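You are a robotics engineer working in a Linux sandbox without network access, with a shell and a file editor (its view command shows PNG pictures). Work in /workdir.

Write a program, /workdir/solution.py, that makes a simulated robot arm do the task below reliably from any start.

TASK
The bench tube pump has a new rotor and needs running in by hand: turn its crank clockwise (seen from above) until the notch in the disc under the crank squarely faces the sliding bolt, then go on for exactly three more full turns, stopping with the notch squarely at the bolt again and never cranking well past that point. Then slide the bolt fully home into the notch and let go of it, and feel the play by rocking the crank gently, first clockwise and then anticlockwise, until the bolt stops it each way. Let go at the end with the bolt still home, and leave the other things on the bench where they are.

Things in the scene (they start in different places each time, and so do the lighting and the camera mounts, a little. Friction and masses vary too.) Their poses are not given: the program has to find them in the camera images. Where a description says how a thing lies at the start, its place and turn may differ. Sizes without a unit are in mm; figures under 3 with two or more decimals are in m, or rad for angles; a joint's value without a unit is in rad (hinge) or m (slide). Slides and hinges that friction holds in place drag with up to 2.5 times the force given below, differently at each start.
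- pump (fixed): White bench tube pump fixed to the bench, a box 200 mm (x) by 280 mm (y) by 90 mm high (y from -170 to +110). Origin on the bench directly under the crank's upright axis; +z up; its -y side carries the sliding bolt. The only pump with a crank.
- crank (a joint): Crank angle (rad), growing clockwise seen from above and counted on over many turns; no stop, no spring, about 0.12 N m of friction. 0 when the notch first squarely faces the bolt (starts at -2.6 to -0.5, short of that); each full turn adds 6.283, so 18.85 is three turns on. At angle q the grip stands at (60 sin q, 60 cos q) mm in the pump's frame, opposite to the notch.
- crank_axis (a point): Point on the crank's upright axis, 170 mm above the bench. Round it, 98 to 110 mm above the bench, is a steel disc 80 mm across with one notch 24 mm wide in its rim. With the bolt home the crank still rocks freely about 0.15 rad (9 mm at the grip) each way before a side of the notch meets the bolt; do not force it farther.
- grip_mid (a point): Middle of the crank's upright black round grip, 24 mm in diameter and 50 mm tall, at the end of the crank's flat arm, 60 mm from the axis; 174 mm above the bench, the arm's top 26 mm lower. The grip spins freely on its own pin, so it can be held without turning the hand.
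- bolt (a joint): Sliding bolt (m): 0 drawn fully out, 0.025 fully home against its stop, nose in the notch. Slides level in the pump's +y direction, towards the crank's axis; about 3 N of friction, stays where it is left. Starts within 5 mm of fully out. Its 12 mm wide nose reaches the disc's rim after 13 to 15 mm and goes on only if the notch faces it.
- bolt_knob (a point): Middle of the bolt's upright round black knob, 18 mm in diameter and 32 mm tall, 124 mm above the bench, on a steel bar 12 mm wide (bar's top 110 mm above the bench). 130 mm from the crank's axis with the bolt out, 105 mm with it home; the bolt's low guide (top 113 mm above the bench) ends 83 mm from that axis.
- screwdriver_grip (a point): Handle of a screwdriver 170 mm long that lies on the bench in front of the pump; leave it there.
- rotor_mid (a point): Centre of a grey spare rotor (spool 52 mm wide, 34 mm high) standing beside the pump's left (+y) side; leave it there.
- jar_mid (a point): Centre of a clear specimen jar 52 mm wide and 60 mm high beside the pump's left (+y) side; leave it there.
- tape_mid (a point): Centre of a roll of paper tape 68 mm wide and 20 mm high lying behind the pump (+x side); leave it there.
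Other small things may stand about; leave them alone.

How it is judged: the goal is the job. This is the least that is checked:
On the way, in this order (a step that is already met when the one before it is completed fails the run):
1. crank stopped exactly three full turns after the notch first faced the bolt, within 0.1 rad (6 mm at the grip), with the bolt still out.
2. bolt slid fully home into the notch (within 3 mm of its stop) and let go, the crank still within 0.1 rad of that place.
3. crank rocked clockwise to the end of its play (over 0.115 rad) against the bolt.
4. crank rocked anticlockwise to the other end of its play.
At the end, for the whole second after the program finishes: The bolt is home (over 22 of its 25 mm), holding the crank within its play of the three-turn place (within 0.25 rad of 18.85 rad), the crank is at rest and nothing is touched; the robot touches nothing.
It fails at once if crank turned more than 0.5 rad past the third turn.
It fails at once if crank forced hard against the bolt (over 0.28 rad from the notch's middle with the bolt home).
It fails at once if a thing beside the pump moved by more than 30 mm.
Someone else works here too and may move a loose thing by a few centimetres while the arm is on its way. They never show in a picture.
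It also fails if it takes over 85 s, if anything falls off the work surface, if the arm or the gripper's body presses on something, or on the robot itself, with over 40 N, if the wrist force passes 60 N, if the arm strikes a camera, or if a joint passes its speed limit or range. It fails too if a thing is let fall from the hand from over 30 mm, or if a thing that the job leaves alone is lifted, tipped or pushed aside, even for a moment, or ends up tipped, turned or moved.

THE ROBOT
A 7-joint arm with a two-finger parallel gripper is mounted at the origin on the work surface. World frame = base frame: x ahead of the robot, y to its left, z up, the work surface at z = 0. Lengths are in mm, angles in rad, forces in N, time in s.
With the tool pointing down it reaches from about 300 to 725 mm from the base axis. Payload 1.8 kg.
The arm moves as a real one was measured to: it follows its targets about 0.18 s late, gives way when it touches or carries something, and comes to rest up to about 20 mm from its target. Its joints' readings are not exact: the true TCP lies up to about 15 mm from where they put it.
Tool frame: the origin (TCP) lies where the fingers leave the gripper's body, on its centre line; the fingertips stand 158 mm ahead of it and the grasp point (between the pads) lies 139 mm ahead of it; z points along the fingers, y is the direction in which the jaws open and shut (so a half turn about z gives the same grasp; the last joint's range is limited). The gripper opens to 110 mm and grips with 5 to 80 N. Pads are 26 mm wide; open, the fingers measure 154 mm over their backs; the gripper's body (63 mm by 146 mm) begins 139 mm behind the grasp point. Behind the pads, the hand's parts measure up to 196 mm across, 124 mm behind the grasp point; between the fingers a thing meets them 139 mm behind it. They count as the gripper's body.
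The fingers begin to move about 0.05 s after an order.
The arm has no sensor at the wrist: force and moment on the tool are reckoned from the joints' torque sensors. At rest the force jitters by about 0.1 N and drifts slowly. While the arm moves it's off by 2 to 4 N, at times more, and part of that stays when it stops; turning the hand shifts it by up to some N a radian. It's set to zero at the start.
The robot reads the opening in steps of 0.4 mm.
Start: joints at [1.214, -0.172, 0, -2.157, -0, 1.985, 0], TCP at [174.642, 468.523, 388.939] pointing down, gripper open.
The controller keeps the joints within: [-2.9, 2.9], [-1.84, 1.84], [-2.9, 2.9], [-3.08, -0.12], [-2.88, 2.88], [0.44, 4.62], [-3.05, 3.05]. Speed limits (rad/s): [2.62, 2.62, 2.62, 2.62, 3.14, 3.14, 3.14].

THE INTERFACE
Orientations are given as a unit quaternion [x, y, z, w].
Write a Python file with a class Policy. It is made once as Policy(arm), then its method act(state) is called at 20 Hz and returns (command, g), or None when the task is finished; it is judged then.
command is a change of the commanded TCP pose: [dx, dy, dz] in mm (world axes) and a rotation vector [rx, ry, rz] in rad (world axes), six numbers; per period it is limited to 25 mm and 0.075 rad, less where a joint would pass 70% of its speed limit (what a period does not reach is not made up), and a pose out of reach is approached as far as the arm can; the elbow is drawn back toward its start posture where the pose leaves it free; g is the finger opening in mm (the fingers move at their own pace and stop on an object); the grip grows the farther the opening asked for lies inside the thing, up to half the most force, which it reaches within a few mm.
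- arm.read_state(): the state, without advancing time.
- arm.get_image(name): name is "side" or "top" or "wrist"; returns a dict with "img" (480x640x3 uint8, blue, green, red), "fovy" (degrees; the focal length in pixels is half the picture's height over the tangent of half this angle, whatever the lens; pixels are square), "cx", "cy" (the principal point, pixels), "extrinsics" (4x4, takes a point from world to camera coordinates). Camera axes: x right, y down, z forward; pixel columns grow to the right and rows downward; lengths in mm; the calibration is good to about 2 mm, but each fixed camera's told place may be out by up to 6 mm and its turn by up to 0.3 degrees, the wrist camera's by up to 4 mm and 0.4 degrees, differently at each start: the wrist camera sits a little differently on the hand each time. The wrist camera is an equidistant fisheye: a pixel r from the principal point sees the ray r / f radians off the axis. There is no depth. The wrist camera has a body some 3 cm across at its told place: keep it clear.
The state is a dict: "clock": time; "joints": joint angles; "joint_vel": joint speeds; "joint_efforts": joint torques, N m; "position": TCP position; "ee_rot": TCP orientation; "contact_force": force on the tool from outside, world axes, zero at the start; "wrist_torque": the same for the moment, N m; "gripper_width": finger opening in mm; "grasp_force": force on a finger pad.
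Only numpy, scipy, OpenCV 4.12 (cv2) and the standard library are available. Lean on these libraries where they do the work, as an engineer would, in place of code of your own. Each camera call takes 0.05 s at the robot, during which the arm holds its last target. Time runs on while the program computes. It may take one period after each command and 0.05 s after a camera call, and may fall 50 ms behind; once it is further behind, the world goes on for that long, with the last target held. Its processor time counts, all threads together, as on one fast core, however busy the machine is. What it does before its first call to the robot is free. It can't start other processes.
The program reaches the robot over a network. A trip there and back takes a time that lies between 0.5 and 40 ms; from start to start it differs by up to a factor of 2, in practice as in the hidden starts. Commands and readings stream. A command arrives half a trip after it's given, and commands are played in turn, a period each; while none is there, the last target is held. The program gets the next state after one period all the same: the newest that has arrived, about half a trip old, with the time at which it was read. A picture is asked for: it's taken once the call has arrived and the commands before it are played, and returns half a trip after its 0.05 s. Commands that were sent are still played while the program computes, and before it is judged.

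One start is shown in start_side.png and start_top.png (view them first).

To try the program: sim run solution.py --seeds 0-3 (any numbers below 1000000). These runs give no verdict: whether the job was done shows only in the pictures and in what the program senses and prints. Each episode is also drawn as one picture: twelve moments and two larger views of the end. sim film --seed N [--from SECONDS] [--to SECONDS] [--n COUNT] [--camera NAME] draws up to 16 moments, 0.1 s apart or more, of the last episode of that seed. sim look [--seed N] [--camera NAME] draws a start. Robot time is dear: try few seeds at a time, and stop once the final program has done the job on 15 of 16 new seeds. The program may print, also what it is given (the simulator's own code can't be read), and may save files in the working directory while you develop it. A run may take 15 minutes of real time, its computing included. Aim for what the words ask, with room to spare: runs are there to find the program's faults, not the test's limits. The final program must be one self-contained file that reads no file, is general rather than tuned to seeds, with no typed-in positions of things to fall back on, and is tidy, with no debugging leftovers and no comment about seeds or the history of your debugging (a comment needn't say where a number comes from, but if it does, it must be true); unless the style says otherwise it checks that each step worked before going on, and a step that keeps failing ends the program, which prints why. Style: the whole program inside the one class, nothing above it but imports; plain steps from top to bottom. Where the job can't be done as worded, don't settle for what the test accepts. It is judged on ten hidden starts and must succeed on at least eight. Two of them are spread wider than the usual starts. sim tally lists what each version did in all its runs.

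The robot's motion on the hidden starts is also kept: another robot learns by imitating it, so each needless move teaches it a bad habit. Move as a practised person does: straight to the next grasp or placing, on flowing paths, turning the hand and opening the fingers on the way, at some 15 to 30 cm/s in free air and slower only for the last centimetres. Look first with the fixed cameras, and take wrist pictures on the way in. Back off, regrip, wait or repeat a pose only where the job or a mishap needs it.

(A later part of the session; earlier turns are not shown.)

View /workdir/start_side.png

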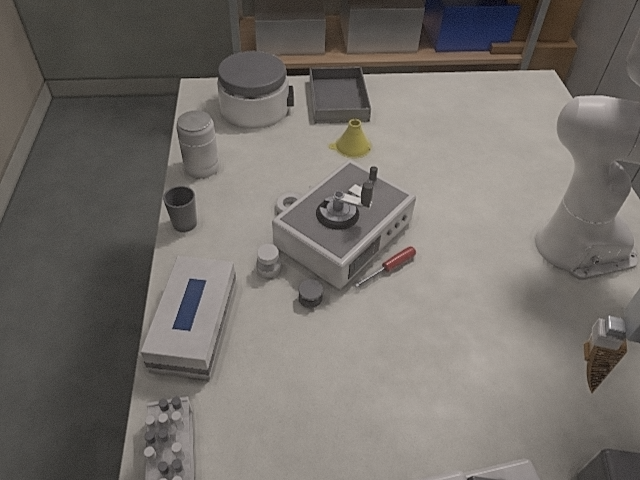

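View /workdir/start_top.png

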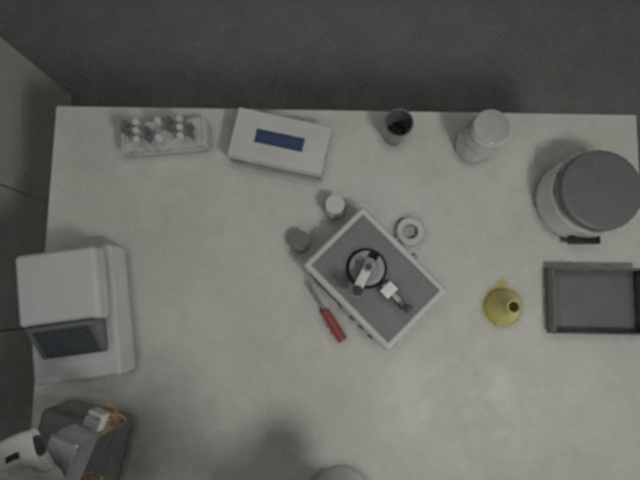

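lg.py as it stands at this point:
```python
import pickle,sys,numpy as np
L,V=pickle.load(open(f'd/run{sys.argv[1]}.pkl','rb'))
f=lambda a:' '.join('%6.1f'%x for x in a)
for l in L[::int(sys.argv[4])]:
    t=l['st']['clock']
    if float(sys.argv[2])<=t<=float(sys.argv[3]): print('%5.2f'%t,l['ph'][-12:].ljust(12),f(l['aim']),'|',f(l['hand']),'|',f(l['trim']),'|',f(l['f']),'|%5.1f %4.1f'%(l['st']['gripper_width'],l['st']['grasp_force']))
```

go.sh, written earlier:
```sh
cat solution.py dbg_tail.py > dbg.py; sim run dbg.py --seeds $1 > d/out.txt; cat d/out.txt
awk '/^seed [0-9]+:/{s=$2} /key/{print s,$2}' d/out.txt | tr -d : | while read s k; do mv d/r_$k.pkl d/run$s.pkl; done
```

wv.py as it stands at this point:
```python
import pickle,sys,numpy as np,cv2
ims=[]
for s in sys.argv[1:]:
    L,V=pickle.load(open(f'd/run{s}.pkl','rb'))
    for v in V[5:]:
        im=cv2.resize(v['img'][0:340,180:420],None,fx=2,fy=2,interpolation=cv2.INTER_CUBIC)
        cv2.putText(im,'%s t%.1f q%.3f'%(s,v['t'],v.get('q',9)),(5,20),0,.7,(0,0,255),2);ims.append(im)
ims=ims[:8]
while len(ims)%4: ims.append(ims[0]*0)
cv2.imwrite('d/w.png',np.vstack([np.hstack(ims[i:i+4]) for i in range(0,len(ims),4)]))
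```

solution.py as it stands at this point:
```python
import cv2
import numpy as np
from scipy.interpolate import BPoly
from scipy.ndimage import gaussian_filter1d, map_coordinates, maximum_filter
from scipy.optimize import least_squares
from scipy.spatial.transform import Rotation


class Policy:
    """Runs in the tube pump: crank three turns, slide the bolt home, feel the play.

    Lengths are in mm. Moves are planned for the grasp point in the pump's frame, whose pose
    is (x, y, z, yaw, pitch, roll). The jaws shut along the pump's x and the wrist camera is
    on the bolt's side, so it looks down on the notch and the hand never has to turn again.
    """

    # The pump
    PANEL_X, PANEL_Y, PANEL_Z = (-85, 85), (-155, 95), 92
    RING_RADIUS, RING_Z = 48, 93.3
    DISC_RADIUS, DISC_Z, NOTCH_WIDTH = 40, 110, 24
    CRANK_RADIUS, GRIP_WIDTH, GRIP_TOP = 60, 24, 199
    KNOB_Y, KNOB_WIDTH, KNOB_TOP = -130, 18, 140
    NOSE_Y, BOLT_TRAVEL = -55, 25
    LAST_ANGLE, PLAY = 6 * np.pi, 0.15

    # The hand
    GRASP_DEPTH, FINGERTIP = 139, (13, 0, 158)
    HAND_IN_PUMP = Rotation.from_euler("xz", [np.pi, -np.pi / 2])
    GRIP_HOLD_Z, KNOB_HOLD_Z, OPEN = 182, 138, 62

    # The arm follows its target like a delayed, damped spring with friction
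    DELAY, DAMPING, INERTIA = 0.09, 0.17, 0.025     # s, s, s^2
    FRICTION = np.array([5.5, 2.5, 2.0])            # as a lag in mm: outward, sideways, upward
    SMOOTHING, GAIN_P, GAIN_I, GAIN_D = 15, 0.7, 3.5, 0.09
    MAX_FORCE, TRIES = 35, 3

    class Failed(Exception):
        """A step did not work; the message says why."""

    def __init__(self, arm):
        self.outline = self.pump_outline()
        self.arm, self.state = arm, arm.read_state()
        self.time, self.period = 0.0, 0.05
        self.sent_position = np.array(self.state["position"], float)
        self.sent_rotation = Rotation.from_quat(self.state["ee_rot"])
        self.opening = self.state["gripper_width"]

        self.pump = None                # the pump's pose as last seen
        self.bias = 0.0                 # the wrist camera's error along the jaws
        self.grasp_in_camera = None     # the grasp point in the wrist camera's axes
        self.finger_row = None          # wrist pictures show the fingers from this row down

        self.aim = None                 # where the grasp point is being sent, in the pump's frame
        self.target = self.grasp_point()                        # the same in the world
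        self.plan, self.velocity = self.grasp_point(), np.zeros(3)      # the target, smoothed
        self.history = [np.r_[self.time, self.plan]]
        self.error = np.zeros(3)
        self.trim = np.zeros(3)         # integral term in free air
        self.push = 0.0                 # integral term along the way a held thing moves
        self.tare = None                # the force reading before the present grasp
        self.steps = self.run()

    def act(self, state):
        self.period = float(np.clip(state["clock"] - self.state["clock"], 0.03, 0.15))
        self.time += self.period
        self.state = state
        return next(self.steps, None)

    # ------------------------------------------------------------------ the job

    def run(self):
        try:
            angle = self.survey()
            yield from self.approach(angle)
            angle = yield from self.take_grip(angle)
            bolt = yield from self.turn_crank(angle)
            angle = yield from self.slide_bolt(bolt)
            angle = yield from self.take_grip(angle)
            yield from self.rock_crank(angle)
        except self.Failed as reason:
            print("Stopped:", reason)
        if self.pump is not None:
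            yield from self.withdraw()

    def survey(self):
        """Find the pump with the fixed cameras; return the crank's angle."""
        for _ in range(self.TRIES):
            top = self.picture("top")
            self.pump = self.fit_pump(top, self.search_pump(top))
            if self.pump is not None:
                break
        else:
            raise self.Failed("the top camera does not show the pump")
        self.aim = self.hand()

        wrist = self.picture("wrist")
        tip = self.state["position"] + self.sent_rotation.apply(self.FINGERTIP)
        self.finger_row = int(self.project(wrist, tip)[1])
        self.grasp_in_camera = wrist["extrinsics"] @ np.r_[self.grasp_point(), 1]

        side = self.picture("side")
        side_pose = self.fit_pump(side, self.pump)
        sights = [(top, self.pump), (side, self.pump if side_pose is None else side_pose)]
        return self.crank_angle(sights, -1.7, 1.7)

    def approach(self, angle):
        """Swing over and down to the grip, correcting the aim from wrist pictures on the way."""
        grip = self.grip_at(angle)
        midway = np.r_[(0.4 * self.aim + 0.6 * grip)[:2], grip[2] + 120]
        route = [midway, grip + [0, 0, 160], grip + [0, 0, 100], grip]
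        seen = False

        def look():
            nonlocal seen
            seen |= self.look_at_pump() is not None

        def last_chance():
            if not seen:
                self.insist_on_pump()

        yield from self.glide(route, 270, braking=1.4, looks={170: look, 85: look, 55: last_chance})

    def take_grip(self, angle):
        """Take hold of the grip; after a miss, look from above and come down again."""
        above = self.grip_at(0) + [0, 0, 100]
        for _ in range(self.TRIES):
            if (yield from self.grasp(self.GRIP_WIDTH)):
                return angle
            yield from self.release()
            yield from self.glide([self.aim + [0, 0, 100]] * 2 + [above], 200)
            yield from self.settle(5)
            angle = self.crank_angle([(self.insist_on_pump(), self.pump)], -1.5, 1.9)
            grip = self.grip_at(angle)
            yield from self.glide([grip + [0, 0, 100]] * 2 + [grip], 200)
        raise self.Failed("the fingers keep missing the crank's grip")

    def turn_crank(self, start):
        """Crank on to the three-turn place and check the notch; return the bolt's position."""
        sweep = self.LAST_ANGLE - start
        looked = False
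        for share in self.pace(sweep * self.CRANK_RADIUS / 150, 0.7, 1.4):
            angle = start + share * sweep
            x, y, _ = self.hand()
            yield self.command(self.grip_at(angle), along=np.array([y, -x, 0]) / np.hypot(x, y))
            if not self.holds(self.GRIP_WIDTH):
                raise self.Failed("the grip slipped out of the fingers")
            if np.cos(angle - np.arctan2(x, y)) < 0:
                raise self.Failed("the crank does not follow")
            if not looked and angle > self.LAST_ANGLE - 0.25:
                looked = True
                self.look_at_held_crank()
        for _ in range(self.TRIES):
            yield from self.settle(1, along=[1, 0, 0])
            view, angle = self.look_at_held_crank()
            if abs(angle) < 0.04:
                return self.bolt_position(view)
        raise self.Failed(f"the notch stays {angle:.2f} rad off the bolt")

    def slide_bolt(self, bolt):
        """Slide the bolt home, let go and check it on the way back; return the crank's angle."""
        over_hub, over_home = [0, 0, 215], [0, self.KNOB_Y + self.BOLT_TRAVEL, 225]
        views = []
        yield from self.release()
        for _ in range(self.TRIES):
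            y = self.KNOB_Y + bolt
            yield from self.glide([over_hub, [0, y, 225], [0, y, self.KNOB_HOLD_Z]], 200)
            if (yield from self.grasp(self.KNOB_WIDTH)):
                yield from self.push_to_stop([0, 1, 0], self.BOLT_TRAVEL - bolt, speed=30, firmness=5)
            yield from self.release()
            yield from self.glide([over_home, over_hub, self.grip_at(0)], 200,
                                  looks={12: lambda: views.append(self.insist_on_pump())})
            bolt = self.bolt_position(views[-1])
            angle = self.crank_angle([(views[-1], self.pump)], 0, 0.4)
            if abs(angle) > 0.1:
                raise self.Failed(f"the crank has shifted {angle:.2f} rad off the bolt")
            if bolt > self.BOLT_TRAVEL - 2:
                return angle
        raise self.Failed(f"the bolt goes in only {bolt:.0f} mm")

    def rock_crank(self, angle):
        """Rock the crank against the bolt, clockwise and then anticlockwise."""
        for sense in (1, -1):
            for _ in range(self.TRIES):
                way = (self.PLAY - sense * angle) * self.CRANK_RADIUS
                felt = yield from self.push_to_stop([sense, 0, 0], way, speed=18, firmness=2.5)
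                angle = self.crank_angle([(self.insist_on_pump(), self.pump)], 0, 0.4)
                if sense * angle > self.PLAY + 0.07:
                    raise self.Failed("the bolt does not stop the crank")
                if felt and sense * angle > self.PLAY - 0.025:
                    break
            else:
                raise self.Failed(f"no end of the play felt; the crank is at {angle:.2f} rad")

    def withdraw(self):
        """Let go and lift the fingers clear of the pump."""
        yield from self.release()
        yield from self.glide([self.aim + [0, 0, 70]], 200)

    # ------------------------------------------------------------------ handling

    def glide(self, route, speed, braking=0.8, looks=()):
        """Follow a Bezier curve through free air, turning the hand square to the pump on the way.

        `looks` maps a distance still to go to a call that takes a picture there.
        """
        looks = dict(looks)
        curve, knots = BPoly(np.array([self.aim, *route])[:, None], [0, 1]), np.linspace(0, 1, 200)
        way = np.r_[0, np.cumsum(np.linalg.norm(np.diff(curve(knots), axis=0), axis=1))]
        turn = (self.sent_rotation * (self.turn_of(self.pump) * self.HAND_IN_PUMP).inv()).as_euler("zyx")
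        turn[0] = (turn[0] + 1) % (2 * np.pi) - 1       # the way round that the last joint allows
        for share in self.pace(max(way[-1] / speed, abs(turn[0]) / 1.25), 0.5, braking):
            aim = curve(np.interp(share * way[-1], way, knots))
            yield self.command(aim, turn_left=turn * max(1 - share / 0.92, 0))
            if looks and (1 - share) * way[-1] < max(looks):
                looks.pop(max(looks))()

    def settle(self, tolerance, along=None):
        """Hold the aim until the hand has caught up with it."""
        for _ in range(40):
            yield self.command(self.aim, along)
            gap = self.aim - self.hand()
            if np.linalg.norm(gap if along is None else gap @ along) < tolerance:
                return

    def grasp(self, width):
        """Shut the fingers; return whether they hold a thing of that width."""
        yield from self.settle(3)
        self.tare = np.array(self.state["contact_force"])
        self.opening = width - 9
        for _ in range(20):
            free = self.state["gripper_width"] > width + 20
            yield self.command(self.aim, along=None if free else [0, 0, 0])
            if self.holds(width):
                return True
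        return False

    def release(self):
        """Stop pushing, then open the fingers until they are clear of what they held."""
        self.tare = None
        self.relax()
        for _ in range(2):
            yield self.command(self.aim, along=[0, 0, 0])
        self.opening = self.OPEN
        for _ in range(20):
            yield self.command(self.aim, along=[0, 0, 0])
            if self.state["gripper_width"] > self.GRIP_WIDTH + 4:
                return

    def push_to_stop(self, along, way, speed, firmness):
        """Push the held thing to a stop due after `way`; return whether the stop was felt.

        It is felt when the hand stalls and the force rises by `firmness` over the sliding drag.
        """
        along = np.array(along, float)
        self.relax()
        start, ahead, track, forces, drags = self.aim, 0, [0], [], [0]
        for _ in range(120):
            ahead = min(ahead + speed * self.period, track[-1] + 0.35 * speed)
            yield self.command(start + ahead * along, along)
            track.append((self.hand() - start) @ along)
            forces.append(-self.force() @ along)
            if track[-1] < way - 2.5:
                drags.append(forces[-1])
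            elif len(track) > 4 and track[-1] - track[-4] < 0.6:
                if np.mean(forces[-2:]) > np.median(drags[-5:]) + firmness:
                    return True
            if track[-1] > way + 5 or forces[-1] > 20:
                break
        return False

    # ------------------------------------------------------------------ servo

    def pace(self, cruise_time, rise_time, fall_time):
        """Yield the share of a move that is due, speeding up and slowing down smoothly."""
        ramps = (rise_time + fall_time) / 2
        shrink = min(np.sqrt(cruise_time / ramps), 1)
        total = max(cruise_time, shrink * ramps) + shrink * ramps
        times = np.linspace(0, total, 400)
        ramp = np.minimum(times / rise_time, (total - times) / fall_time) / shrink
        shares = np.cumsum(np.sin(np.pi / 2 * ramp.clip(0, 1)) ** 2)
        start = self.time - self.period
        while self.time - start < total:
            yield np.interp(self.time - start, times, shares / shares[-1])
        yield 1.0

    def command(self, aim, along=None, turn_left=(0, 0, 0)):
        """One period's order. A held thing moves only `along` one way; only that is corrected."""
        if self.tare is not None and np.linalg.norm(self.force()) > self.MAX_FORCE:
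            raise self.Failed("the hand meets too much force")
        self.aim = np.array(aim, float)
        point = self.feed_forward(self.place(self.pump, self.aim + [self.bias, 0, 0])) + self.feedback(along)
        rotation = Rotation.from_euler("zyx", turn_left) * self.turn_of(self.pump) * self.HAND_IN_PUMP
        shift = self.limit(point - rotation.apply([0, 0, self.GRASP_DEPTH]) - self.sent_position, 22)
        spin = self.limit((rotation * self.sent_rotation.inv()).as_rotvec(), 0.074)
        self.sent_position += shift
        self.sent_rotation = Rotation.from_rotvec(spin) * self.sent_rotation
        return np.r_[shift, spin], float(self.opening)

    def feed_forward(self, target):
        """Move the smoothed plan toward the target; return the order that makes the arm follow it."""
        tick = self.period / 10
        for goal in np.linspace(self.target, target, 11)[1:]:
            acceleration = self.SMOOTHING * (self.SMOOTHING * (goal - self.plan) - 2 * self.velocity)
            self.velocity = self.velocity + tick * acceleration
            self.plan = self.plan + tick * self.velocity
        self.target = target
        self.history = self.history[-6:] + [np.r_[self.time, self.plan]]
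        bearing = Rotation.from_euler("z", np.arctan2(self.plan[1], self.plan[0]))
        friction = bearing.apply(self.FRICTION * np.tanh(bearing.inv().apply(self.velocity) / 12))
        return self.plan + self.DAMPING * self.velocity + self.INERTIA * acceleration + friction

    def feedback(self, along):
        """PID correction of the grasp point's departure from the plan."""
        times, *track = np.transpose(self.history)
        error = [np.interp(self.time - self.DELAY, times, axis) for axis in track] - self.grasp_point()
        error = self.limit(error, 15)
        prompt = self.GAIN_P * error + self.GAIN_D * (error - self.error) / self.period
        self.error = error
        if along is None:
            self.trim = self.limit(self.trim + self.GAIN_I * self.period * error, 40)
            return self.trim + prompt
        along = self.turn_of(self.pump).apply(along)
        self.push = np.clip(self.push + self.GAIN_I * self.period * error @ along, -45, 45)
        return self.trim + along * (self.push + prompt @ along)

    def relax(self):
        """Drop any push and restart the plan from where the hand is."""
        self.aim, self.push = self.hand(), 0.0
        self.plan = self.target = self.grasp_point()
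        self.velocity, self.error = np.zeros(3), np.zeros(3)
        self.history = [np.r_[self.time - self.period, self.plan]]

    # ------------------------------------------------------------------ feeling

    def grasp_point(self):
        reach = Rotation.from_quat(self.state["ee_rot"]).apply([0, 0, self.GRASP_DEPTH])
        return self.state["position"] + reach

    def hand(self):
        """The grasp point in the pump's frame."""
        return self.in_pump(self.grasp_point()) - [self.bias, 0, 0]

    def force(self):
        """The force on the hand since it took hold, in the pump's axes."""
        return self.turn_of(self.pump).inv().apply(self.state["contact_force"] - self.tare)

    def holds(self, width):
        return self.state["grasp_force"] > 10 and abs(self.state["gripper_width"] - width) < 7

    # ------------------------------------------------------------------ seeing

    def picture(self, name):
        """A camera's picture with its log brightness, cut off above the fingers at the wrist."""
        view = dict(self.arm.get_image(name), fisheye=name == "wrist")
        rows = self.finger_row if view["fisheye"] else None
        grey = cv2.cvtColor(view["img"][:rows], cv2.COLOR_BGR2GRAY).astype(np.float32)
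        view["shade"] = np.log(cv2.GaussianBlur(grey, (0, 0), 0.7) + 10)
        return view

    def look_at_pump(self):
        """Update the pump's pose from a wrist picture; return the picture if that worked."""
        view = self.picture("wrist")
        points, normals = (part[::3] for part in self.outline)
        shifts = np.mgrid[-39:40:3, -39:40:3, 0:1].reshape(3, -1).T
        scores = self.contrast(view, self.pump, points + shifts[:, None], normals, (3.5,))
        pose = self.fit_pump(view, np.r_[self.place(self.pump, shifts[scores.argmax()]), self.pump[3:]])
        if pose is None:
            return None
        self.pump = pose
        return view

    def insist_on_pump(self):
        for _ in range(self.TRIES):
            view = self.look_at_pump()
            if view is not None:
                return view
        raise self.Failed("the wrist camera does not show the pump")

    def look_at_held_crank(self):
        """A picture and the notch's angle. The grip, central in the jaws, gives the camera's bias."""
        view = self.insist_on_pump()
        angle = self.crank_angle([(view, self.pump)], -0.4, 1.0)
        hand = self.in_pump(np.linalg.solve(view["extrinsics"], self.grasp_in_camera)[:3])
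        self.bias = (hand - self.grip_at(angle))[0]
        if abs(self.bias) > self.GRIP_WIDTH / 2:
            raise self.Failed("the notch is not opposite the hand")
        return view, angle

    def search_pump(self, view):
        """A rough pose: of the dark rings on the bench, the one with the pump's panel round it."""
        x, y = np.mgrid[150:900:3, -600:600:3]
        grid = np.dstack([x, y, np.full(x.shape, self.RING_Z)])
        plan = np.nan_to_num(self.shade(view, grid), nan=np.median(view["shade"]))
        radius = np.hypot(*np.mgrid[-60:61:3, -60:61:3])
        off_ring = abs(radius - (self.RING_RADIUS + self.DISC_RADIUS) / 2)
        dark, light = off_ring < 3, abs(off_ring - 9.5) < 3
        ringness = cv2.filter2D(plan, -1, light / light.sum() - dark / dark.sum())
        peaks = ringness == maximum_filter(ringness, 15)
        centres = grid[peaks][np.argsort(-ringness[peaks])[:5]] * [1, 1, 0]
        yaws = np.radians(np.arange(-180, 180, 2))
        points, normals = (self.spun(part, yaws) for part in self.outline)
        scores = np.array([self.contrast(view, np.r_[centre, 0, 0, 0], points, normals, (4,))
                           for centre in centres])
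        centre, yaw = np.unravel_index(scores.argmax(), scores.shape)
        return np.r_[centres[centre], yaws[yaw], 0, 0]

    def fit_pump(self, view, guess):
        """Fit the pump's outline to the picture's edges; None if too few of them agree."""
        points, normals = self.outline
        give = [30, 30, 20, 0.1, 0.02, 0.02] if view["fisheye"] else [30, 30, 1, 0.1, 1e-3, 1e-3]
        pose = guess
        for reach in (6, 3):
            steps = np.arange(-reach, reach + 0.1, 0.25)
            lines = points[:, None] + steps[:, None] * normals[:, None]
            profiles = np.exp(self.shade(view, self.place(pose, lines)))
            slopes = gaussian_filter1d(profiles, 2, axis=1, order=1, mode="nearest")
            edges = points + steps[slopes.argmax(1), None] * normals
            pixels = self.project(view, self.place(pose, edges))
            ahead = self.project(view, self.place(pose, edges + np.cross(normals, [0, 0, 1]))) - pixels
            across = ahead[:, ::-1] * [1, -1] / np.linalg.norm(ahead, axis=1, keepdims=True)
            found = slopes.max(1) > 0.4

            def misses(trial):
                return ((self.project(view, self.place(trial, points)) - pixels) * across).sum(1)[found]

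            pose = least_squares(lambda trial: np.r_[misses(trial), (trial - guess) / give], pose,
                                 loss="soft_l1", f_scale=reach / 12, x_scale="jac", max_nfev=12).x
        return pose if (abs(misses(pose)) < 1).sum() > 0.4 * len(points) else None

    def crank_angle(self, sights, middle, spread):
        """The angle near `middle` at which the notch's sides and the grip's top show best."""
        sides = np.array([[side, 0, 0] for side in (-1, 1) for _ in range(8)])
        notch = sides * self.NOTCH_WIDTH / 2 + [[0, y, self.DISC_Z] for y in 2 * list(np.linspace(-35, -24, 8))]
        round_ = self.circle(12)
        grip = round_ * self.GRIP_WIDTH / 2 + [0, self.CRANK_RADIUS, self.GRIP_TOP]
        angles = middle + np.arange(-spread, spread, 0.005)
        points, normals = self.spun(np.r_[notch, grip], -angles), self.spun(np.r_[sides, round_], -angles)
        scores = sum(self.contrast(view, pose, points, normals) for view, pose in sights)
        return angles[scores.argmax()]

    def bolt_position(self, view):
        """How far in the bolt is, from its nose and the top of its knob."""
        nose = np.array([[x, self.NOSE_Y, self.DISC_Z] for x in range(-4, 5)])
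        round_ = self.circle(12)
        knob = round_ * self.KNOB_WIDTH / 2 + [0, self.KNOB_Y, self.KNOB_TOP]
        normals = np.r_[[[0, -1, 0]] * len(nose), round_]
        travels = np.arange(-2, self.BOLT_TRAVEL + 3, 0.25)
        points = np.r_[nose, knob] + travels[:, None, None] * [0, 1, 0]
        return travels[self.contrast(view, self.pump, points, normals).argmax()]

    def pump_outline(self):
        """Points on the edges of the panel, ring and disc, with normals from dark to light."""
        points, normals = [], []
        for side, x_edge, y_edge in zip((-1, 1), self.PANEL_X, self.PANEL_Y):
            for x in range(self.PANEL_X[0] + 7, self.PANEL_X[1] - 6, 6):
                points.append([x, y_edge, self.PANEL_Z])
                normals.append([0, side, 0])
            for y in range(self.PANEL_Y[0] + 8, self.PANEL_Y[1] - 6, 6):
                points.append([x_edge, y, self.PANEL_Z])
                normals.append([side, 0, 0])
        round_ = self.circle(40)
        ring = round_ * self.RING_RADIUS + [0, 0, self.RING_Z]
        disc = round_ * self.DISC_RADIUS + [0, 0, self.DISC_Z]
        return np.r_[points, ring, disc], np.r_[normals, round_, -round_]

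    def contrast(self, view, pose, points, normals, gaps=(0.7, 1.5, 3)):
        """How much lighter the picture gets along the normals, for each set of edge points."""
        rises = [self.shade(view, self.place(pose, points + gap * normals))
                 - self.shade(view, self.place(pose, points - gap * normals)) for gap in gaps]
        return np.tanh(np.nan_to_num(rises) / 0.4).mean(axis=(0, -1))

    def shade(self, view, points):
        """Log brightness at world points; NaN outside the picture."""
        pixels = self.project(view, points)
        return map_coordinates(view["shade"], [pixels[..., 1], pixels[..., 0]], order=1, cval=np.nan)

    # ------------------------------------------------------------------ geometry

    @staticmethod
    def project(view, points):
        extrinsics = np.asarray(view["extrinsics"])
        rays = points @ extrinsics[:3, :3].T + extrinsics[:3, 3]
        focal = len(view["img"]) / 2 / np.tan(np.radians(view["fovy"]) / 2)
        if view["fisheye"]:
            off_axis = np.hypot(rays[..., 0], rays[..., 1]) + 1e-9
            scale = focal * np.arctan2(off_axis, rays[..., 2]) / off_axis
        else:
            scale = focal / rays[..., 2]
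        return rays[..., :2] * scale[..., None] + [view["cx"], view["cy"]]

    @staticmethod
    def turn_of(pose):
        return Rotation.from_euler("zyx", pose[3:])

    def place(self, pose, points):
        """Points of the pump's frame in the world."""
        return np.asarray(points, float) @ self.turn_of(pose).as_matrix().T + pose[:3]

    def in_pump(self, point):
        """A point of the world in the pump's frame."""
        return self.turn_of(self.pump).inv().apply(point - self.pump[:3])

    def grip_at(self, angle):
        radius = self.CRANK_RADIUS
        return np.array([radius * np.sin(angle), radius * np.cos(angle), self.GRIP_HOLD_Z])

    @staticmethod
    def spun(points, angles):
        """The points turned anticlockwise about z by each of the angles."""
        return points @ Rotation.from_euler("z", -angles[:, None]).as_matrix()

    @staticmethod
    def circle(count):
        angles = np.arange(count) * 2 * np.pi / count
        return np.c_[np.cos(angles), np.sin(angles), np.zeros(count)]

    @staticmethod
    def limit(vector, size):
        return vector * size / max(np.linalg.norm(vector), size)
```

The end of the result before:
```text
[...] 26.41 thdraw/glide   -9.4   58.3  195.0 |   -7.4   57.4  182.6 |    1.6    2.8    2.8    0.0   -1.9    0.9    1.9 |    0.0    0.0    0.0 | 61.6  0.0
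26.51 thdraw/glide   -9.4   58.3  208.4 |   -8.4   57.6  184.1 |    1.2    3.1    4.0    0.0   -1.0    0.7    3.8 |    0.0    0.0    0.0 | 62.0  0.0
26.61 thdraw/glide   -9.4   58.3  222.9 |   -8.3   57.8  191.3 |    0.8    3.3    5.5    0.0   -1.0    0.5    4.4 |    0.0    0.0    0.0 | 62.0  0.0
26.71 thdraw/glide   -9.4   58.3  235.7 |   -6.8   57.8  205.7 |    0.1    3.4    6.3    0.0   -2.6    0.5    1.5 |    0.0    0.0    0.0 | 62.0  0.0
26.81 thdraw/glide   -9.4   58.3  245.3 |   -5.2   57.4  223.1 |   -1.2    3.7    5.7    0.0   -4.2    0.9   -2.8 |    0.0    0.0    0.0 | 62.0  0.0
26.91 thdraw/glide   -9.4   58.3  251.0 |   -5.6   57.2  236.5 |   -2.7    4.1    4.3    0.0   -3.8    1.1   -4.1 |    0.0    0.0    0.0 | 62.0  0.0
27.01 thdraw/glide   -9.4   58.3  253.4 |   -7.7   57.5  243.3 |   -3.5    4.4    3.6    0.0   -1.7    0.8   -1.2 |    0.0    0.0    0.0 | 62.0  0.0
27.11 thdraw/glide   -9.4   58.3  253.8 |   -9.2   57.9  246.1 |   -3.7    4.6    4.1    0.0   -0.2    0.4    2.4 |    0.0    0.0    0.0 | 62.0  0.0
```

```bash
cd /workdir; python3 - <<'E'
s=open('solution.py').read()
def rep(a,b):
    global s
    assert s.count(a)==1,a
    s=s.replace(a,b)
rep("15, 0.7, 3.5, 0.09","15, 0.25, 2.5, 0.03")
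rep('''            bolt = yield from self.turn_crank(angle)
            angle = yield from self.slide_bolt(bolt)
''','''            yield from self.turn_crank(angle)
            yield from self.square_notch()
            angle = yield from self.slide_bolt()
''')
rep('''"""Crank on to the three-turn place and check the notch; return the bolt's position."""''','''"""Crank on to the three-turn place, sighting the notch as it comes round the last time."""''')
a=s.index("        for _ in range(self.TRIES):\n            yield from self.settle(1, along"); b=s.index('        raise self.Failed(f"the notch stays')
s=s[:a]+'''            elif looked and self.hand()[0] > -2:
                return

    def square_notch(self):
        """Creep the last millimetres until the notch squarely faces the bolt, and check it."""
        sense = 1
        for _ in range(self.TRIES):
            along = np.array([sense, 0, 0])
            for _ in range(40):
                if self.hand() @ along > -0.7:
                    break
                yield self.command(self.aim + 10 * self.period * along, along)
            yield from self.ease_off()
            angle = self.look_at_held_crank()
            if abs(angle) < 0.045:
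                return
            sense = -np.sign(angle)
'''+s[b:]
rep("def slide_bolt(self, bolt):","def slide_bolt(self):")
rep("        views = []\n","        bolt, views = self.BOLT_START, []\n")
rep("NOSE_Y, BOLT_TRAVEL = -55, 25","NOSE_Y, BOLT_START, BOLT_TRAVEL = -55, 2.5, 25")
rep('''"""A picture and the notch's angle. The grip, central in the jaws, gives the camera's bias."""''','''"""The notch's angle from the bolt. The grip, central in the jaws, gives the camera's bias."""''')
rep("        return view, angle\n","        return angle\n")
rep('''    def release(self):
        """Stop pushing, then open the fingers until they are clear of what they held."""
        self.tare = None
        self.relax()
        for _ in range(2):
            yield self.command(self.aim, along=[0, 0, 0])
''','''    def ease_off(self):
        """Stop pushing and give the force time to fall."""
        self.relax()
        for _ in range(2):
            yield self.command(self.aim, along=[0, 0, 0])

    def release(self):
        """Open the fingers until they are clear of what they held."""
        self.tare = None
        yield from self.ease_off()
''')
rep('''    def settle(self, tolerance, along=None):''','''    def settle(self, tolerance):''')
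rep('''            yield self.command(self.aim, along)
            gap = self.aim - self.hand()
            if np.linalg.norm(gap if along is None else gap @ along) < tolerance:
                return
''','''            if np.linalg.norm(self.aim - self.hand()) < tolerance:
                return
            yield self.command(self.aim)
''')
rep("self.settle(3)","self.settle(4)")
rep('''            yield self.command(aim, turn_left''','''            self.opening = max(self.opening - 40 * self.period, self.OPEN)
            yield self.command(aim, turn_left''')
open('solution.py','w').write(s)
E
cat > sm.py <<'E'
import pickle,sys,numpy as np,itertools
np.set_printoptions(precision=1,suppress=True,linewidth=200)
for s in sys.argv[1:]:
    L,V=pickle.load(open(f'd/run{s}.pkl','rb'));print('seed',s)
    for ph,g in itertools.groupby(L,lambda l:l['ph']):
        g=list(g);e=np.array([l['trim'][4:] for l in g]);h=np.array([l['hand'] for l in g])
        print('  %5.2f %4.2f %-28s'%(g[0]['st']['clock'],len(g)*.05,ph[-28:]),'emax',abs(e).max(0),'end',h[-1],'zmin %.0f'%h[:,2].min(),'F %.0f'%max(np.linalg.norm(l['f']) for l in g),'pad %.0f'%max(l['st']['grasp_force'] for l in g))
E
bash go.sh 1-3 && python3 sm.py 1 2 3; python3 lg.py 1 1.8 4.6 2
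```

```text
seed 1: ran (26.35 s)
  peaks (forces smoothed over 0.04 s; joint_speed as a share of its limit): {'wrist_N': 11.06, 'joint_speed': 0.24}
  printed:
    0.00 top [517.3  92.1 178.3] [19.4 -0.   0. ] q -1.935 hand [-198.7  528.4  247. ] bias 0.0
    12.58 wrist [529.4  79.2 182.7] [18.9 -1.  -0.8] q -0.370 hand [-28.3  53.3 180.5] bias 0.0
    13.23 wrist [529.5  78.8 182.6] [18.9 -1.  -0.8] q 0.035 hand [  1.9  59.  180.5] bias -3.1
    bolt 25.0
    19.18 wrist [529.2  78.5 181.8] [18.9 -1.  -1.1] q 0.030 hand [ -4.4  54.  185. ] bias -3.2
    21.07 wrist [529.8  78.8 182.6] [18.9 -1.  -0.9] q 0.145 hand [ 10.1  60.2 184.5] bias -3.2
    23.67 wrist [529.1  78.8 182.6] [18.9 -0.9 -0.8] q -0.140 hand [-10.1  60.3 184.4] bias -3.2
    key 649406
seed 2: ran (27.77 s)
  peaks (forces smoothed over 0.04 s; joint_speed as a share of its limit): {'wrist_N': 11.55, 'joint_speed': 0.33}
  printed:
    0.00 top [628.6  49.5 181.7] [-4.5 -0.  -0. ] q -1.390 hand [-485.8  441.4  243.7] bias 0.0
    12.44 wrist [627.3  43.1 181.9] [-5.2 -0.8 -1. ] q -0.440 hand [-26.9  48.5 181.2] bias 0.0
    13.07 wrist [627.1  43.  181.8] [-5.2 -0.7 -1.1] q 0.060 hand [  2.5  55.2 181.2] bias 1.1
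    13.96 wrist [626.9  43.1 181.7] [-5.2 -0.6 -1.2] q -0.030 hand [ -1.5  55.1 181.3] bias 0.2
    bolt 25.0
    19.94 wrist [627.   42.9 181. ] [-5.2 -0.6 -1.3] q -0.030 hand [ -4.6  54.  183.8] bias -0.1
    22.32 wrist [627.4  42.7 181.6] [-5.2 -0.6 -1.3] q 0.150 hand [ 10.9  59.5 182.7] bias -0.1
    25.11 wrist [626.6  42.8 182. ] [-5.2 -0.6 -1. ] q -0.140 hand [ -9.5  59.9 182.4] bias -0.1
    key 286050
seed 3: ran (27.45 s)
  peaks (forces smoothed over 0.04 s; joint_speed as a share of its limit): {'wrist_N': 10.93, 'joint_speed': 0.25}
  printed:
    0.00 top [560.4 -27.3 181.4] [12.7 -0.  -0. ] q -2.385 hand [-267.2  628.2  244. ] bias 0.0
    13.23 wrist [564.1 -31.8 184.9] [12.2 -0.7 -0.8] q -0.470 hand [-31.   51.1 180.3] bias 0.0
    13.93 wrist [564.2 -31.7 184.3] [12.2 -0.8 -1. ] q 0.015 hand [  1.2  59.3 180.9] bias -0.5
    bolt 25.25
    19.78 wrist [563.7 -32.2 183.7] [12.2 -0.8 -1.1] q 0.015 hand [ -4.1  54.9 183.8] bias -0.1
    21.82 wrist [564.2 -31.8 184.3] [12.2 -0.9 -1. ] q 0.135 hand [  9.8  60.  183.6] bias -0.1
    24.77 wrist [563.6 -31.9 184.4] [12.2 -0.7 -0.9] q -0.145 hand [-10.8  60.1 183.4] bias -0.1
    key 519546
seed 1 drawn, picture: /workdir/pics/film_23_1.png
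seed 2 drawn, picture: /workdir/pics/film_23_2.png
seed 3 drawn, picture: /workdir/pics/film_23_3.png
3 run
seed 1
   0.00 3.15 approach/glide               emax [11.8 13.8  7. ] end [-55.4 -24.  181.6] zmin 182 F 0 pad 0
   3.58 0.25 take_grip/grasp              emax [0.6 2.3 1.7] end [-55.6 -22.1 180.5] zmin 181 F 1 pad 0
   3.83 9.15 turn_crank                   emax [ 8.  11.3  2.8] end [ -3.1  58.6 180.5] zmin 179 F 10 pad 40
  13.08 0.05 square_notch                 emax [0.4 1.2 1.6] end [ -1.4  58.7 180.4] zmin 180 F 7 pad 40
  13.13 0.10 square_notch/ease_off        emax [1.1 0.  0. ] end [  1.2  58.7 180.4] zmin 180 F 8 pad 40
  13.23 0.10 slide_bolt/release/ease_off  emax [0.1 0.1 0.1] end [  2.   58.9 180.5] zmin 180 F 0 pad 40
  13.43 0.15 slide_bolt/release           emax [0.1 0.1 0.1] end [  2.   58.9 180.5] zmin 180 F 0 pad 40
  13.58 1.80 slide_bolt/glide             emax [8.6 4.3 4.5] end [  -1.1 -124.2  140.8] zmin 141 F 0 pad 0
  15.38 0.30 slide_bolt/grasp             emax [1.4 2.1 3.2] end [  -1.4 -128.   141.4] zmin 141 F 1 pad 1
  15.68 1.85 slide_bolt/push_to_stop      emax [ 0.3 10.2  0.5] end [  -1.3 -104.   141.7] zmin 141 F 10 pad 40
  17.53 0.10 slide_bolt/release/ease_off  emax [0. 0. 0.] end [  -1.3 -103.9  141.7] zmin 142 F 0 pad 40
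  17.63 0.20 slide_bolt/release           emax [0.3 0.7 0.1] end [  -1.4 -104.5  141.9] zmin 142 F 0 pad 40
  17.83 1.60 slide_bolt/glide             emax [9.1 6.  6. ] end [ -4.6  53.1 185.3] zmin 142 F 0 pad 0
  19.52 0.25 take_grip/grasp/settle       emax [4.4 3.8 3.2] end [ -2.4  58.7 185.3] zmin 185 F 0 pad 0
  19.77 0.25 take_grip/grasp              emax [2.  1.1 3.4] end [ -1.   61.1 185.2] zmin 185 F 1 pad 0
  20.02 3.55 rock_crank/push_to_stop      emax [6.2 0.8 0.1] end [-10.7  60.5 184.5] zmin 184 F 11 pad 40
  23.67 0.10 withdraw/release/ease_off    emax [0.1 0.  0. ] end [-10.2  60.3 184.4] zmin 184 F 0 pad 40
  23.86 0.15 withdraw/release             emax [0.6 0.1 0.1] end [ -9.4  60.4 184.5] zmin 184 F 0 pad 40
  24.01 1.00 withdraw/glide               emax [5.  1.  5.4] end [ -8.7  59.8 250.4] zmin 182 F 0 pad 0
seed 2
   0.00 3.30 approach/glide               emax [13.7  9.4  3.5] end [-56.2   9.6 185.3] zmin 185 F 0 pad 0
   3.69 0.25 take_grip/grasp              emax [2.4 1.1 1.5] end [-58.   11.9 181.9] zmin 182 F 2 pad 0
   3.94 8.90 turn_crank                   emax [ 8.6 13.9  2.5] end [ -3.4  55.1 181.1] zmin 179 F 9 pad 40
  12.93 0.05 square_notch                 emax [1.4 4.6 0.9] end [ -1.3  55.2 181.1] zmin 181 F 8 pad 40
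  12.97 0.10 square_notch/ease_off        emax [1.2 0.  0. ] end [  1.6  55.1 181.1] zmin 181 F 7 pad 40
  13.07 0.70 square_notch                 emax [7.  0.3 0.1] end [  1.6  55.1 181.1] zmin 181 F 6 pad 40
  13.86 0.10 square_notch/ease_off        emax [1.1 0.  0. ] end [ -0.5  55.2 181.2] zmin 181 F 5 pad 40
  13.96 0.10 slide_bolt/release/ease_off  emax [0.3 0.1 0.1] end [ -1.5  55.  181.4] zmin 181 F 0 pad 40
  14.14 0.15 slide_bolt/release           emax [0.4 0.1 0.1] end [ -1.5  55.  181.4] zmin 181 F 0 pad 40
  14.29 1.80 slide_bolt/glide             emax [3.7 6.2 4.4] end [  -2.5 -122.6  141.8] zmin 142 F 0 pad 0
  16.09 0.30 slide_bolt/grasp/settle      emax [2.4 3.4 3.5] end [  -2.2 -128.   141.4] zmin 141 F 0 pad 0
  16.39 0.30 slide_bolt/grasp             emax [2.3 0.5 3.1] end [  -0.3 -127.3  139.6] zmin 140 F 6 pad 4
  16.69 1.65 slide_bolt/push_to_stop      emax [ 0.2 10.2  0.6] end [   0.7 -104.7  140.1] zmin 139 F 11 pad 40
  18.34 0.10 slide_bolt/release/ease_off  emax [0.  0.1 0. ] end [   0.7 -104.6  140.1] zmin 140 F 0 pad 40
  18.44 0.15 slide_bolt/release           emax [0.1 0.8 0. ] end [   0.6 -105.5  140. ] zmin 140 F 0 pad 40
  18.59 1.65 slide_bolt/glide             emax [7.3 8.5 7.4] end [ -5.4  52.8 184. ] zmin 140 F 0 pad 0
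  20.32 0.20 take_grip/grasp/settle       emax [4.6 4.6 1.5] end [ -3.3  57.4 183.7] zmin 184 F 0 pad 0
  20.52 0.25 take_grip/grasp              emax [3.2 1.5 1.6] end [ -2.4  60.  183.4] zmin 183 F 1 pad 0
  20.77 4.25 rock_crank/push_to_stop      emax [6.2 1.  0.1] end [-10.2  59.9 182.8] zmin 183 F 10 pad 40
  25.11 0.10 withdraw/release/ease_off    emax [0.2 0.  0. ] end [ -9.8  59.9 182.4] zmin 182 F 0 pad 40
  25.29 0.15 withdraw/release             emax [0.7 0.1 0.2] end [ -8.9  59.7 182.5] zmin 182 F 0 pad 40
  25.44 1.00 withdraw/glide               emax [7.4 1.3 4. ] end [ -7.5  59.7 247.8] zmin 182 F 0 pad 0
seed 3
   0.00 3.65 approach/glide               emax [12.2 11.7  6.3] end [-38.4 -46.2 181. ] zmin 181 F 0 pad 0
   4.08 0.25 take_grip/grasp              emax [2.5 2.  2.8] end [-39.4 -43.4 180. ] zmin 180 F 1 pad 0
   4.33 9.35 turn_crank                   emax [ 8.6 11.7  2.1] end [ -3.   59.4 180.4] zmin 180 F 11 pad 40
  13.78 0.05 square_notch                 emax [0.2 0.5 1.6] end [ -1.3  59.4 180.4] zmin 180 F 6 pad 40
  13.83 0.10 square_notch/ease_off        emax [0.9 0.  0. ] end [  0.9  59.4 180.3] zmin 180 F 5 pad 40
  13.93 0.10 slide_bolt/release/ease_off  emax [0.  0.1 0.1] end [  0.8  59.2 180.9] zmin 181 F 0 pad 40
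  14.13 0.15 slide_bolt/release           emax [0.  0.1 0.1] end [  0.8  59.2 180.9] zmin 181 F 0 pad 40
  14.28 1.80 slide_bolt/glide             emax [7.7 5.1 5.8] end [  -0.5 -123.4  141.4] zmin 141 F 0 pad 0
  16.08 0.10 slide_bolt/grasp/settle      emax [0.5 2.9 2.1] end [  -0.5 -125.3  141.5] zmin 141 F 0 pad 0
  16.18 0.30 slide_bolt/grasp             emax [1.2 1.3 3.5] end [  -1.  -127.6  141.3] zmin 141 F 3 pad 2
  16.48 1.65 slide_bolt/push_to_stop      emax [0.2 9.4 0.5] end [  -1.6 -103.7  141.5] zmin 141 F 8 pad 40
  18.13 0.10 slide_bolt/release/ease_off  emax [0. 0. 0.] end [  -1.5 -103.7  141.5] zmin 142 F 0 pad 40
  18.23 0.20 slide_bolt/release           emax [0.3 0.7 0.2] end [  -1.6 -104.4  141.8] zmin 142 F 0 pad 40
  18.43 1.60 slide_bolt/glide             emax [10.9  6.1  5.2] end [ -4.2  54.2 184.3] zmin 142 F 0 pad 0
  20.12 0.20 take_grip/grasp/settle       emax [4.2 3.  1.5] end [ -2.8  57.6 183.8] zmin 184 F 0 pad 0
  20.32 0.25 take_grip/grasp              emax [2.3 1.2 2. ] end [ -1.2  60.9 184. ] zmin 184 F 2 pad 0
  20.57 4.10 rock_crank/push_to_stop      emax [6.2 0.8 0.1] end [-11.4  60.2 183.6] zmin 183 F 12 pad 40
  24.77 0.10 withdraw/release/ease_off    emax [0.2 0.  0. ] end [-11.   60.1 183.4] zmin 183 F 0 pad 40
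  24.96 0.15 withdraw/release             emax [0.6 0.2 0.1] end [-10.3  60.3 183.5] zmin 183 F 0 pad 40
  25.11 1.00 withdraw/glide               emax [4.5 1.3 3. ] end [ -9.3  59.4 249.2] zmin 183 F 0 pad 0
 1.85 proach/glide  -99.1  144.3  301.7 | -116.8  200.9  293.2 |   -5.5   -0.8    0.4    0.0    3.0    0.2    3.5 |    0.0    0.0    0.0 | 62.0  0.0
 1.95 proach/glide  -92.3  118.2  302.8 | -108.7  175.9  296.6 |   -5.0   -1.0    1.1    0.0    1.7   -0.8    2.6 |    0.0    0.0    0.0 | 62.0  0.0
 2.05 proach/glide  -85.5   92.1  302.7 | -100.4  150.0  300.0 |   -4.9   -1.2    1.5    0.0    0.1   -0.9    1.1 |    0.0    0.0    0.0 | 62.0  0.0
 2.15 proach/glide  -78.7   66.0  300.9 |  -93.3  123.3  302.0 |   -4.9   -1.3    1.5    0.0   -0.2   -0.3    0.1 |    0.0    0.0    0.0 | 62.0  0.0
 2.25 proach/glide  -72.2   40.7  296.4 |  -91.9  111.1  299.5 |   -4.7   -1.4    1.6    0.0    1.2    0.4   -0.1 |    0.0    0.0    0.0 | 62.0  0.0
 2.44 proach/glide  -61.6    0.1  275.5 |  -85.9   63.3  292.5 |   -0.8   -3.9    1.9    0.0   10.3   -9.1    0.8 |    0.0    0.0    0.0 | 62.0  0.0
 2.54 proach/glide  -58.5  -12.1  257.7 |  -81.2   46.3  288.7 |    1.3   -6.9    1.8    0.0    8.0  -12.6   -1.1 |    0.0    0.0    0.0 | 62.0  0.0
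 2.73 proach/glide  -56.4  -20.1  224.4 |  -63.6   -2.1  268.5 |    3.4   -9.4   -1.1    0.0    3.3   -2.5   -7.0 |    0.0    0.0    0.0 | 62.0  0.0
 2.83 proach/glide  -56.2  -21.0  210.8 |  -61.8  -22.0  248.6 |    4.3   -7.9   -2.4    0.0    3.8    8.2   -4.8 |    0.0    0.0    0.0 | 62.0  0.0
 2.93 proach/glide  -56.1  -21.3  200.1 |  -57.8  -31.5  230.5 |    4.8   -4.7   -3.2    0.0    0.9   13.4   -2.7 |    0.0    0.0    0.0 | 62.0  0.0
 3.03 proach/glide  -56.1  -21.4  192.2 |  -53.8  -32.9  213.3 |    4.3   -1.4   -3.2    0.0   -2.6   12.8    1.0 |    0.0    0.0    0.0 | 62.0  0.0
 3.13 proach/glide  -56.1  -21.4  187.0 |  -51.7  -30.3  199.4 |    3.3    1.1   -2.4    0.0   -4.5    9.4    3.8 |    0.0    0.0    0.0 | 62.0  0.0
 3.23 proach/glide  -56.1  -21.4  183.9 |  -52.2  -27.3  190.2 |    2.2    2.8   -1.3    0.0   -3.9    6.1    4.7 |    0.0    0.0    0.0 | 62.0  0.0
 3.33 proach/glide  -56.1  -21.4  182.4 |  -53.9  -25.3  185.4 |    1.6    3.9   -0.3    0.0   -2.2    3.9    3.6 |    0.0    0.0    0.0 | 62.0  0.0
 3.43 proach/glide  -56.1  -21.4  182.0 |  -55.0  -24.5  183.0 |    1.3    4.8    0.4    0.0   -1.1    3.1    2.3 |    0.0    0.0    0.0 | 62.0  0.0
 3.53 proach/glide  -56.1  -21.4  182.0 |  -55.4  -24.0  181.6 |    1.1    5.5    0.8    0.0   -0.7    2.6    1.7 |    0.0    0.0    0.0 | 62.0  0.0
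 3.63 e_grip/grasp  -56.1  -21.4  182.0 |  -55.6  -23.3  180.8 |    0.9    6.0    1.2    0.0   -0.5    1.9    1.6 |   -0.0   -0.7   -0.4 | 62.0  0.0
 3.73 e_grip/grasp  -56.1  -21.4  182.0 |  -55.7  -22.4  180.5 |    0.8    6.3    1.6    0.0   -0.4    1.0    1.6 |   -0.2   -0.3   -1.0 | 50.3  0.0
 3.83 turn_crank    -56.1  -21.3  182.0 |  -57.0  -21.6  180.3 |    0.8    6.3    1.6   -0.0    1.0    0.3    1.7 |   -8.6   -1.1    5.5 | 21.5 32.8
 3.93 turn_crank    -56.4  -20.4  182.0 |  -57.3  -21.8  180.5 |    0.8    6.3    1.6   -0.0    1.2    0.5    1.5 |   -1.0   -0.5   -2.8 | 21.2 39.9
 4.03 turn_crank    -57.4  -17.4  182.0 |  -57.3  -21.8  180.4 |    0.8    6.3    1.6    0.0    1.1    0.7    1.6 |   -2.2   -0.5   -0.4 | 21.2 39.9
 4.13 turn_crank    -58.9  -11.3  182.0 |  -57.3  -21.6  180.4 |    0.8    6.3    1.6    0.3    0.8    1.6    1.6 |   -1.7   -2.9   -0.7 | 21.2 39.9
 4.23 turn_crank    -60.0   -1.9  182.0 |  -57.5  -21.1  180.4 |    0.8    6.3    1.6    1.1    0.0    4.2    1.6 |   -1.1   -6.3   -1.2 | 21.2 39.9
 4.33 turn_crank    -59.1   10.5  182.0 |  -58.6  -17.8  180.5 |    0.8    6.3    1.6    2.5   -0.1    6.7    1.5 |   -2.6   -6.9   -0.5 | 21.2 39.9
 4.43 turn_crank    -54.9   24.2  182.0 |  -60.5   -8.9  180.7 |    0.8    6.3    1.6    4.2    1.2    6.6    1.3 |   -4.7   -8.9   -0.5 | 21.2 39.9
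 4.53 turn_crank    -47.2   37.0  182.0 |  -61.2    4.4  180.9 |    0.8    6.3    1.6    5.5    3.0    4.8    1.1 |   -2.8   -7.5   -2.2 | 21.2 39.9
```

```bash
cd /workdir; python3 - <<'E'
s=open('solution.py').read()
def rep(a,b):
    global s
    assert s.count(a)==1,a
    s=s.replace(a,b)
rep('"""Crank on to the three-turn place, sighting the notch as it comes round the last time."""','"""Crank to just short of the three-turn place, sighting the notch on its last time round."""')
rep("        sweep = self.LAST_ANGLE - start\n","        sweep = self.LAST_ANGLE - 0.08 - start\n")
rep('''            if not looked and angle > self.LAST_ANGLE - 0.25:''','''            if not looked and angle > self.LAST_ANGLE - 0.4:''')
rep("            elif looked and self.hand()[0] > -2:","            elif angle > self.LAST_ANGLE - 0.1:")
rep('''            for _ in range(40):
                if self.hand() @ along > -0.7:
                    break
                yield self.command(self.aim + 10 * self.period * along, along)
''','''            for _ in range(50):
                before = self.hand() @ along
                yield self.command(self.aim + 11 * self.period * along, along)
                now = self.hand() @ along
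                if now + self.DELAY * (now - before) / self.period > -0.3:      # it coasts the rest
                    break
''')
rep("self.crank_angle([(view, self.pump)], -0.4, 1.0)","self.crank_angle([(view, self.pump)], -0.5, 1.0)")
open('solution.py','w').write(s)
E
cat > chk.py <<'E'
import pickle,sys,numpy as np
for s in sys.argv[1:]:
    L,V=pickle.load(open(f'd/run{s}.pkl','rb'))
    qs=[v['q'] for v in V if 'q' in v]; bs=[v['b'] for v in V if 'b' in v]
    def clear(ph,q):
        g=60*np.array([np.sin(q),np.cos(q)])
        return min([l['st']['gripper_width']/2-12-abs(l['hand'][0]-g[0]) for l in L if l['ph']==ph and l['hand'][2]<222 and abs(l['hand'][1]-g[1])<27 and l['st']['gripper_width']>55]+[99])
    h=np.array([l['hand'] for l in L if l['ph'].startswith(('turn_crank','square'))]); a=np.unwrap(np.arctan2(h[:,0],h[:,1]))
    J=np.array([l['st']['joints'] for l in L]); p=V[0]['pose']
    print(s,'pump %4.0f %4.0f %3.0f'%(p[0],p[1],np.degrees(p[3])),'T %.1f'%L[-1]['st']['clock'],'q',np.round(qs,3).tolist(),'b',*bs,'kin end %.3f max %.3f'%(a[-1],a.max()),
      'clr %.0f %.0f %.0f'%(clear('approach/glide',qs[0]),clear('slide_bolt/glide',0),clear('withdraw/glide',-.15)),
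      'Frock %.0f'%max([abs(l['f'][0]) for l in L if l['ph'].startswith('rock')]+[0]),'j7 %.2f j4 %.2f'%(J[:,6].max(),J[:,3].max()),'fitfail',sum(v.get('pose',0) is None for v in V))
E
bash go.sh 4-11 | grep -E "^seed .*:.*s\)|peaks|Stopped|FAIL|Error"; python3 chk.py {4..11}
```

```text
seed 4: ran (25.9 s)
  peaks (forces smoothed over 0.04 s; joint_speed as a share of its limit): {'wrist_N': 13.06, 'joint_speed': 0.36}
seed 5: ran (26.65 s)
  peaks (forces smoothed over 0.04 s; joint_speed as a share of its limit): {'wrist_N': 15.19, 'joint_speed': 0.41}
seed 6: ran (26.28 s)
  peaks (forces smoothed over 0.04 s; joint_speed as a share of its limit): {'wrist_N': 11.05, 'joint_speed': 0.32}
seed 7: ran (25.58 s)
  peaks (forces smoothed over 0.04 s; joint_speed as a share of its limit): {'wrist_N': 11.28, 'joint_speed': 0.41}
seed 8: ran (25.09 s)
  peaks (forces smoothed over 0.04 s; joint_speed as a share of its limit): {'wrist_N': 13.19, 'joint_speed': 0.42}
seed 9: ran (25.05 s)
  peaks (forces smoothed over 0.04 s; joint_speed as a share of its limit): {'wrist_N': 10.07, 'joint_speed': 0.3}
seed 10: ran (26.64 s)
  peaks (forces smoothed over 0.04 s; joint_speed as a share of its limit): {'wrist_N': 12.45, 'joint_speed': 0.32}
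seed 11: ran (27.05 s)
  peaks (forces smoothed over 0.04 s; joint_speed as a share of its limit): {'wrist_N': 14.35, 'joint_speed': 0.39}
4 pump  576  -25 -20 T 24.5 q [-1.3, -0.61, 0.0, 0.0, 0.145, -0.135] b 25.25 kin end 18.844 max 18.844 clr 13 13 16 Frock 9 j7 1.98 j4 -1.72 fitfail 0
5 pump  490  149  -7 T 25.3 q [-2.48, -0.47, -0.005, -0.01, 0.15, -0.14] b 25.25 kin end 18.828 max 18.828 clr 15 13 14 Frock 7 j7 2.11 j4 -2.00 fitfail 0
6 pump  644  -25 -18 T 24.9 q [-0.525, -0.64, -0.005, 0.0, 0.15, -0.145] b 25.25 kin end 18.826 max 18.826 clr 14 15 16 Frock 11 j7 1.97 j4 -1.35 fitfail 0
7 pump  467  146   5 T 24.2 q [-1.96, -0.49, 0.01, 0.005, 0.135, -0.15] b 25.25 kin end 18.845 max 18.845 clr 15 12 14 Frock 10 j7 1.92 j4 -2.06 fitfail 0
8 pump  434  240  40 T 23.7 q [-0.755, -0.58, 0.01, 0.0, 0.155, -0.135] b 25.0 kin end 18.822 max 18.822 clr 15 13 13 Frock 9 j7 1.53 j4 -2.08 fitfail 0
9 pump  497  -64   1 T 23.7 q [-1.1, -0.58, 0.02, 0.01, 0.15, -0.145] b 24.75 kin end 18.819 max 18.819 clr 17 13 13 Frock 9 j7 1.57 j4 -2.08 fitfail 0
10 pump  654  -48 -21 T 25.3 q [-1.52, -0.55, 0.005, 0.0, 0.16, -0.13] b 25.25 kin end 18.844 max 18.844 clr 14 13 15 Frock 9 j7 1.98 j4 -1.28 fitfail 0
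11 pump  608  -34 -53 T 25.7 q [-2.275, -0.6, 0.01, 0.015, 0.135, -0.145] b 25.5 kin end 18.848 max 18.848 clr 14 16 16 Frock 7 j7 2.56 j4 -1.48 fitfail 0
```

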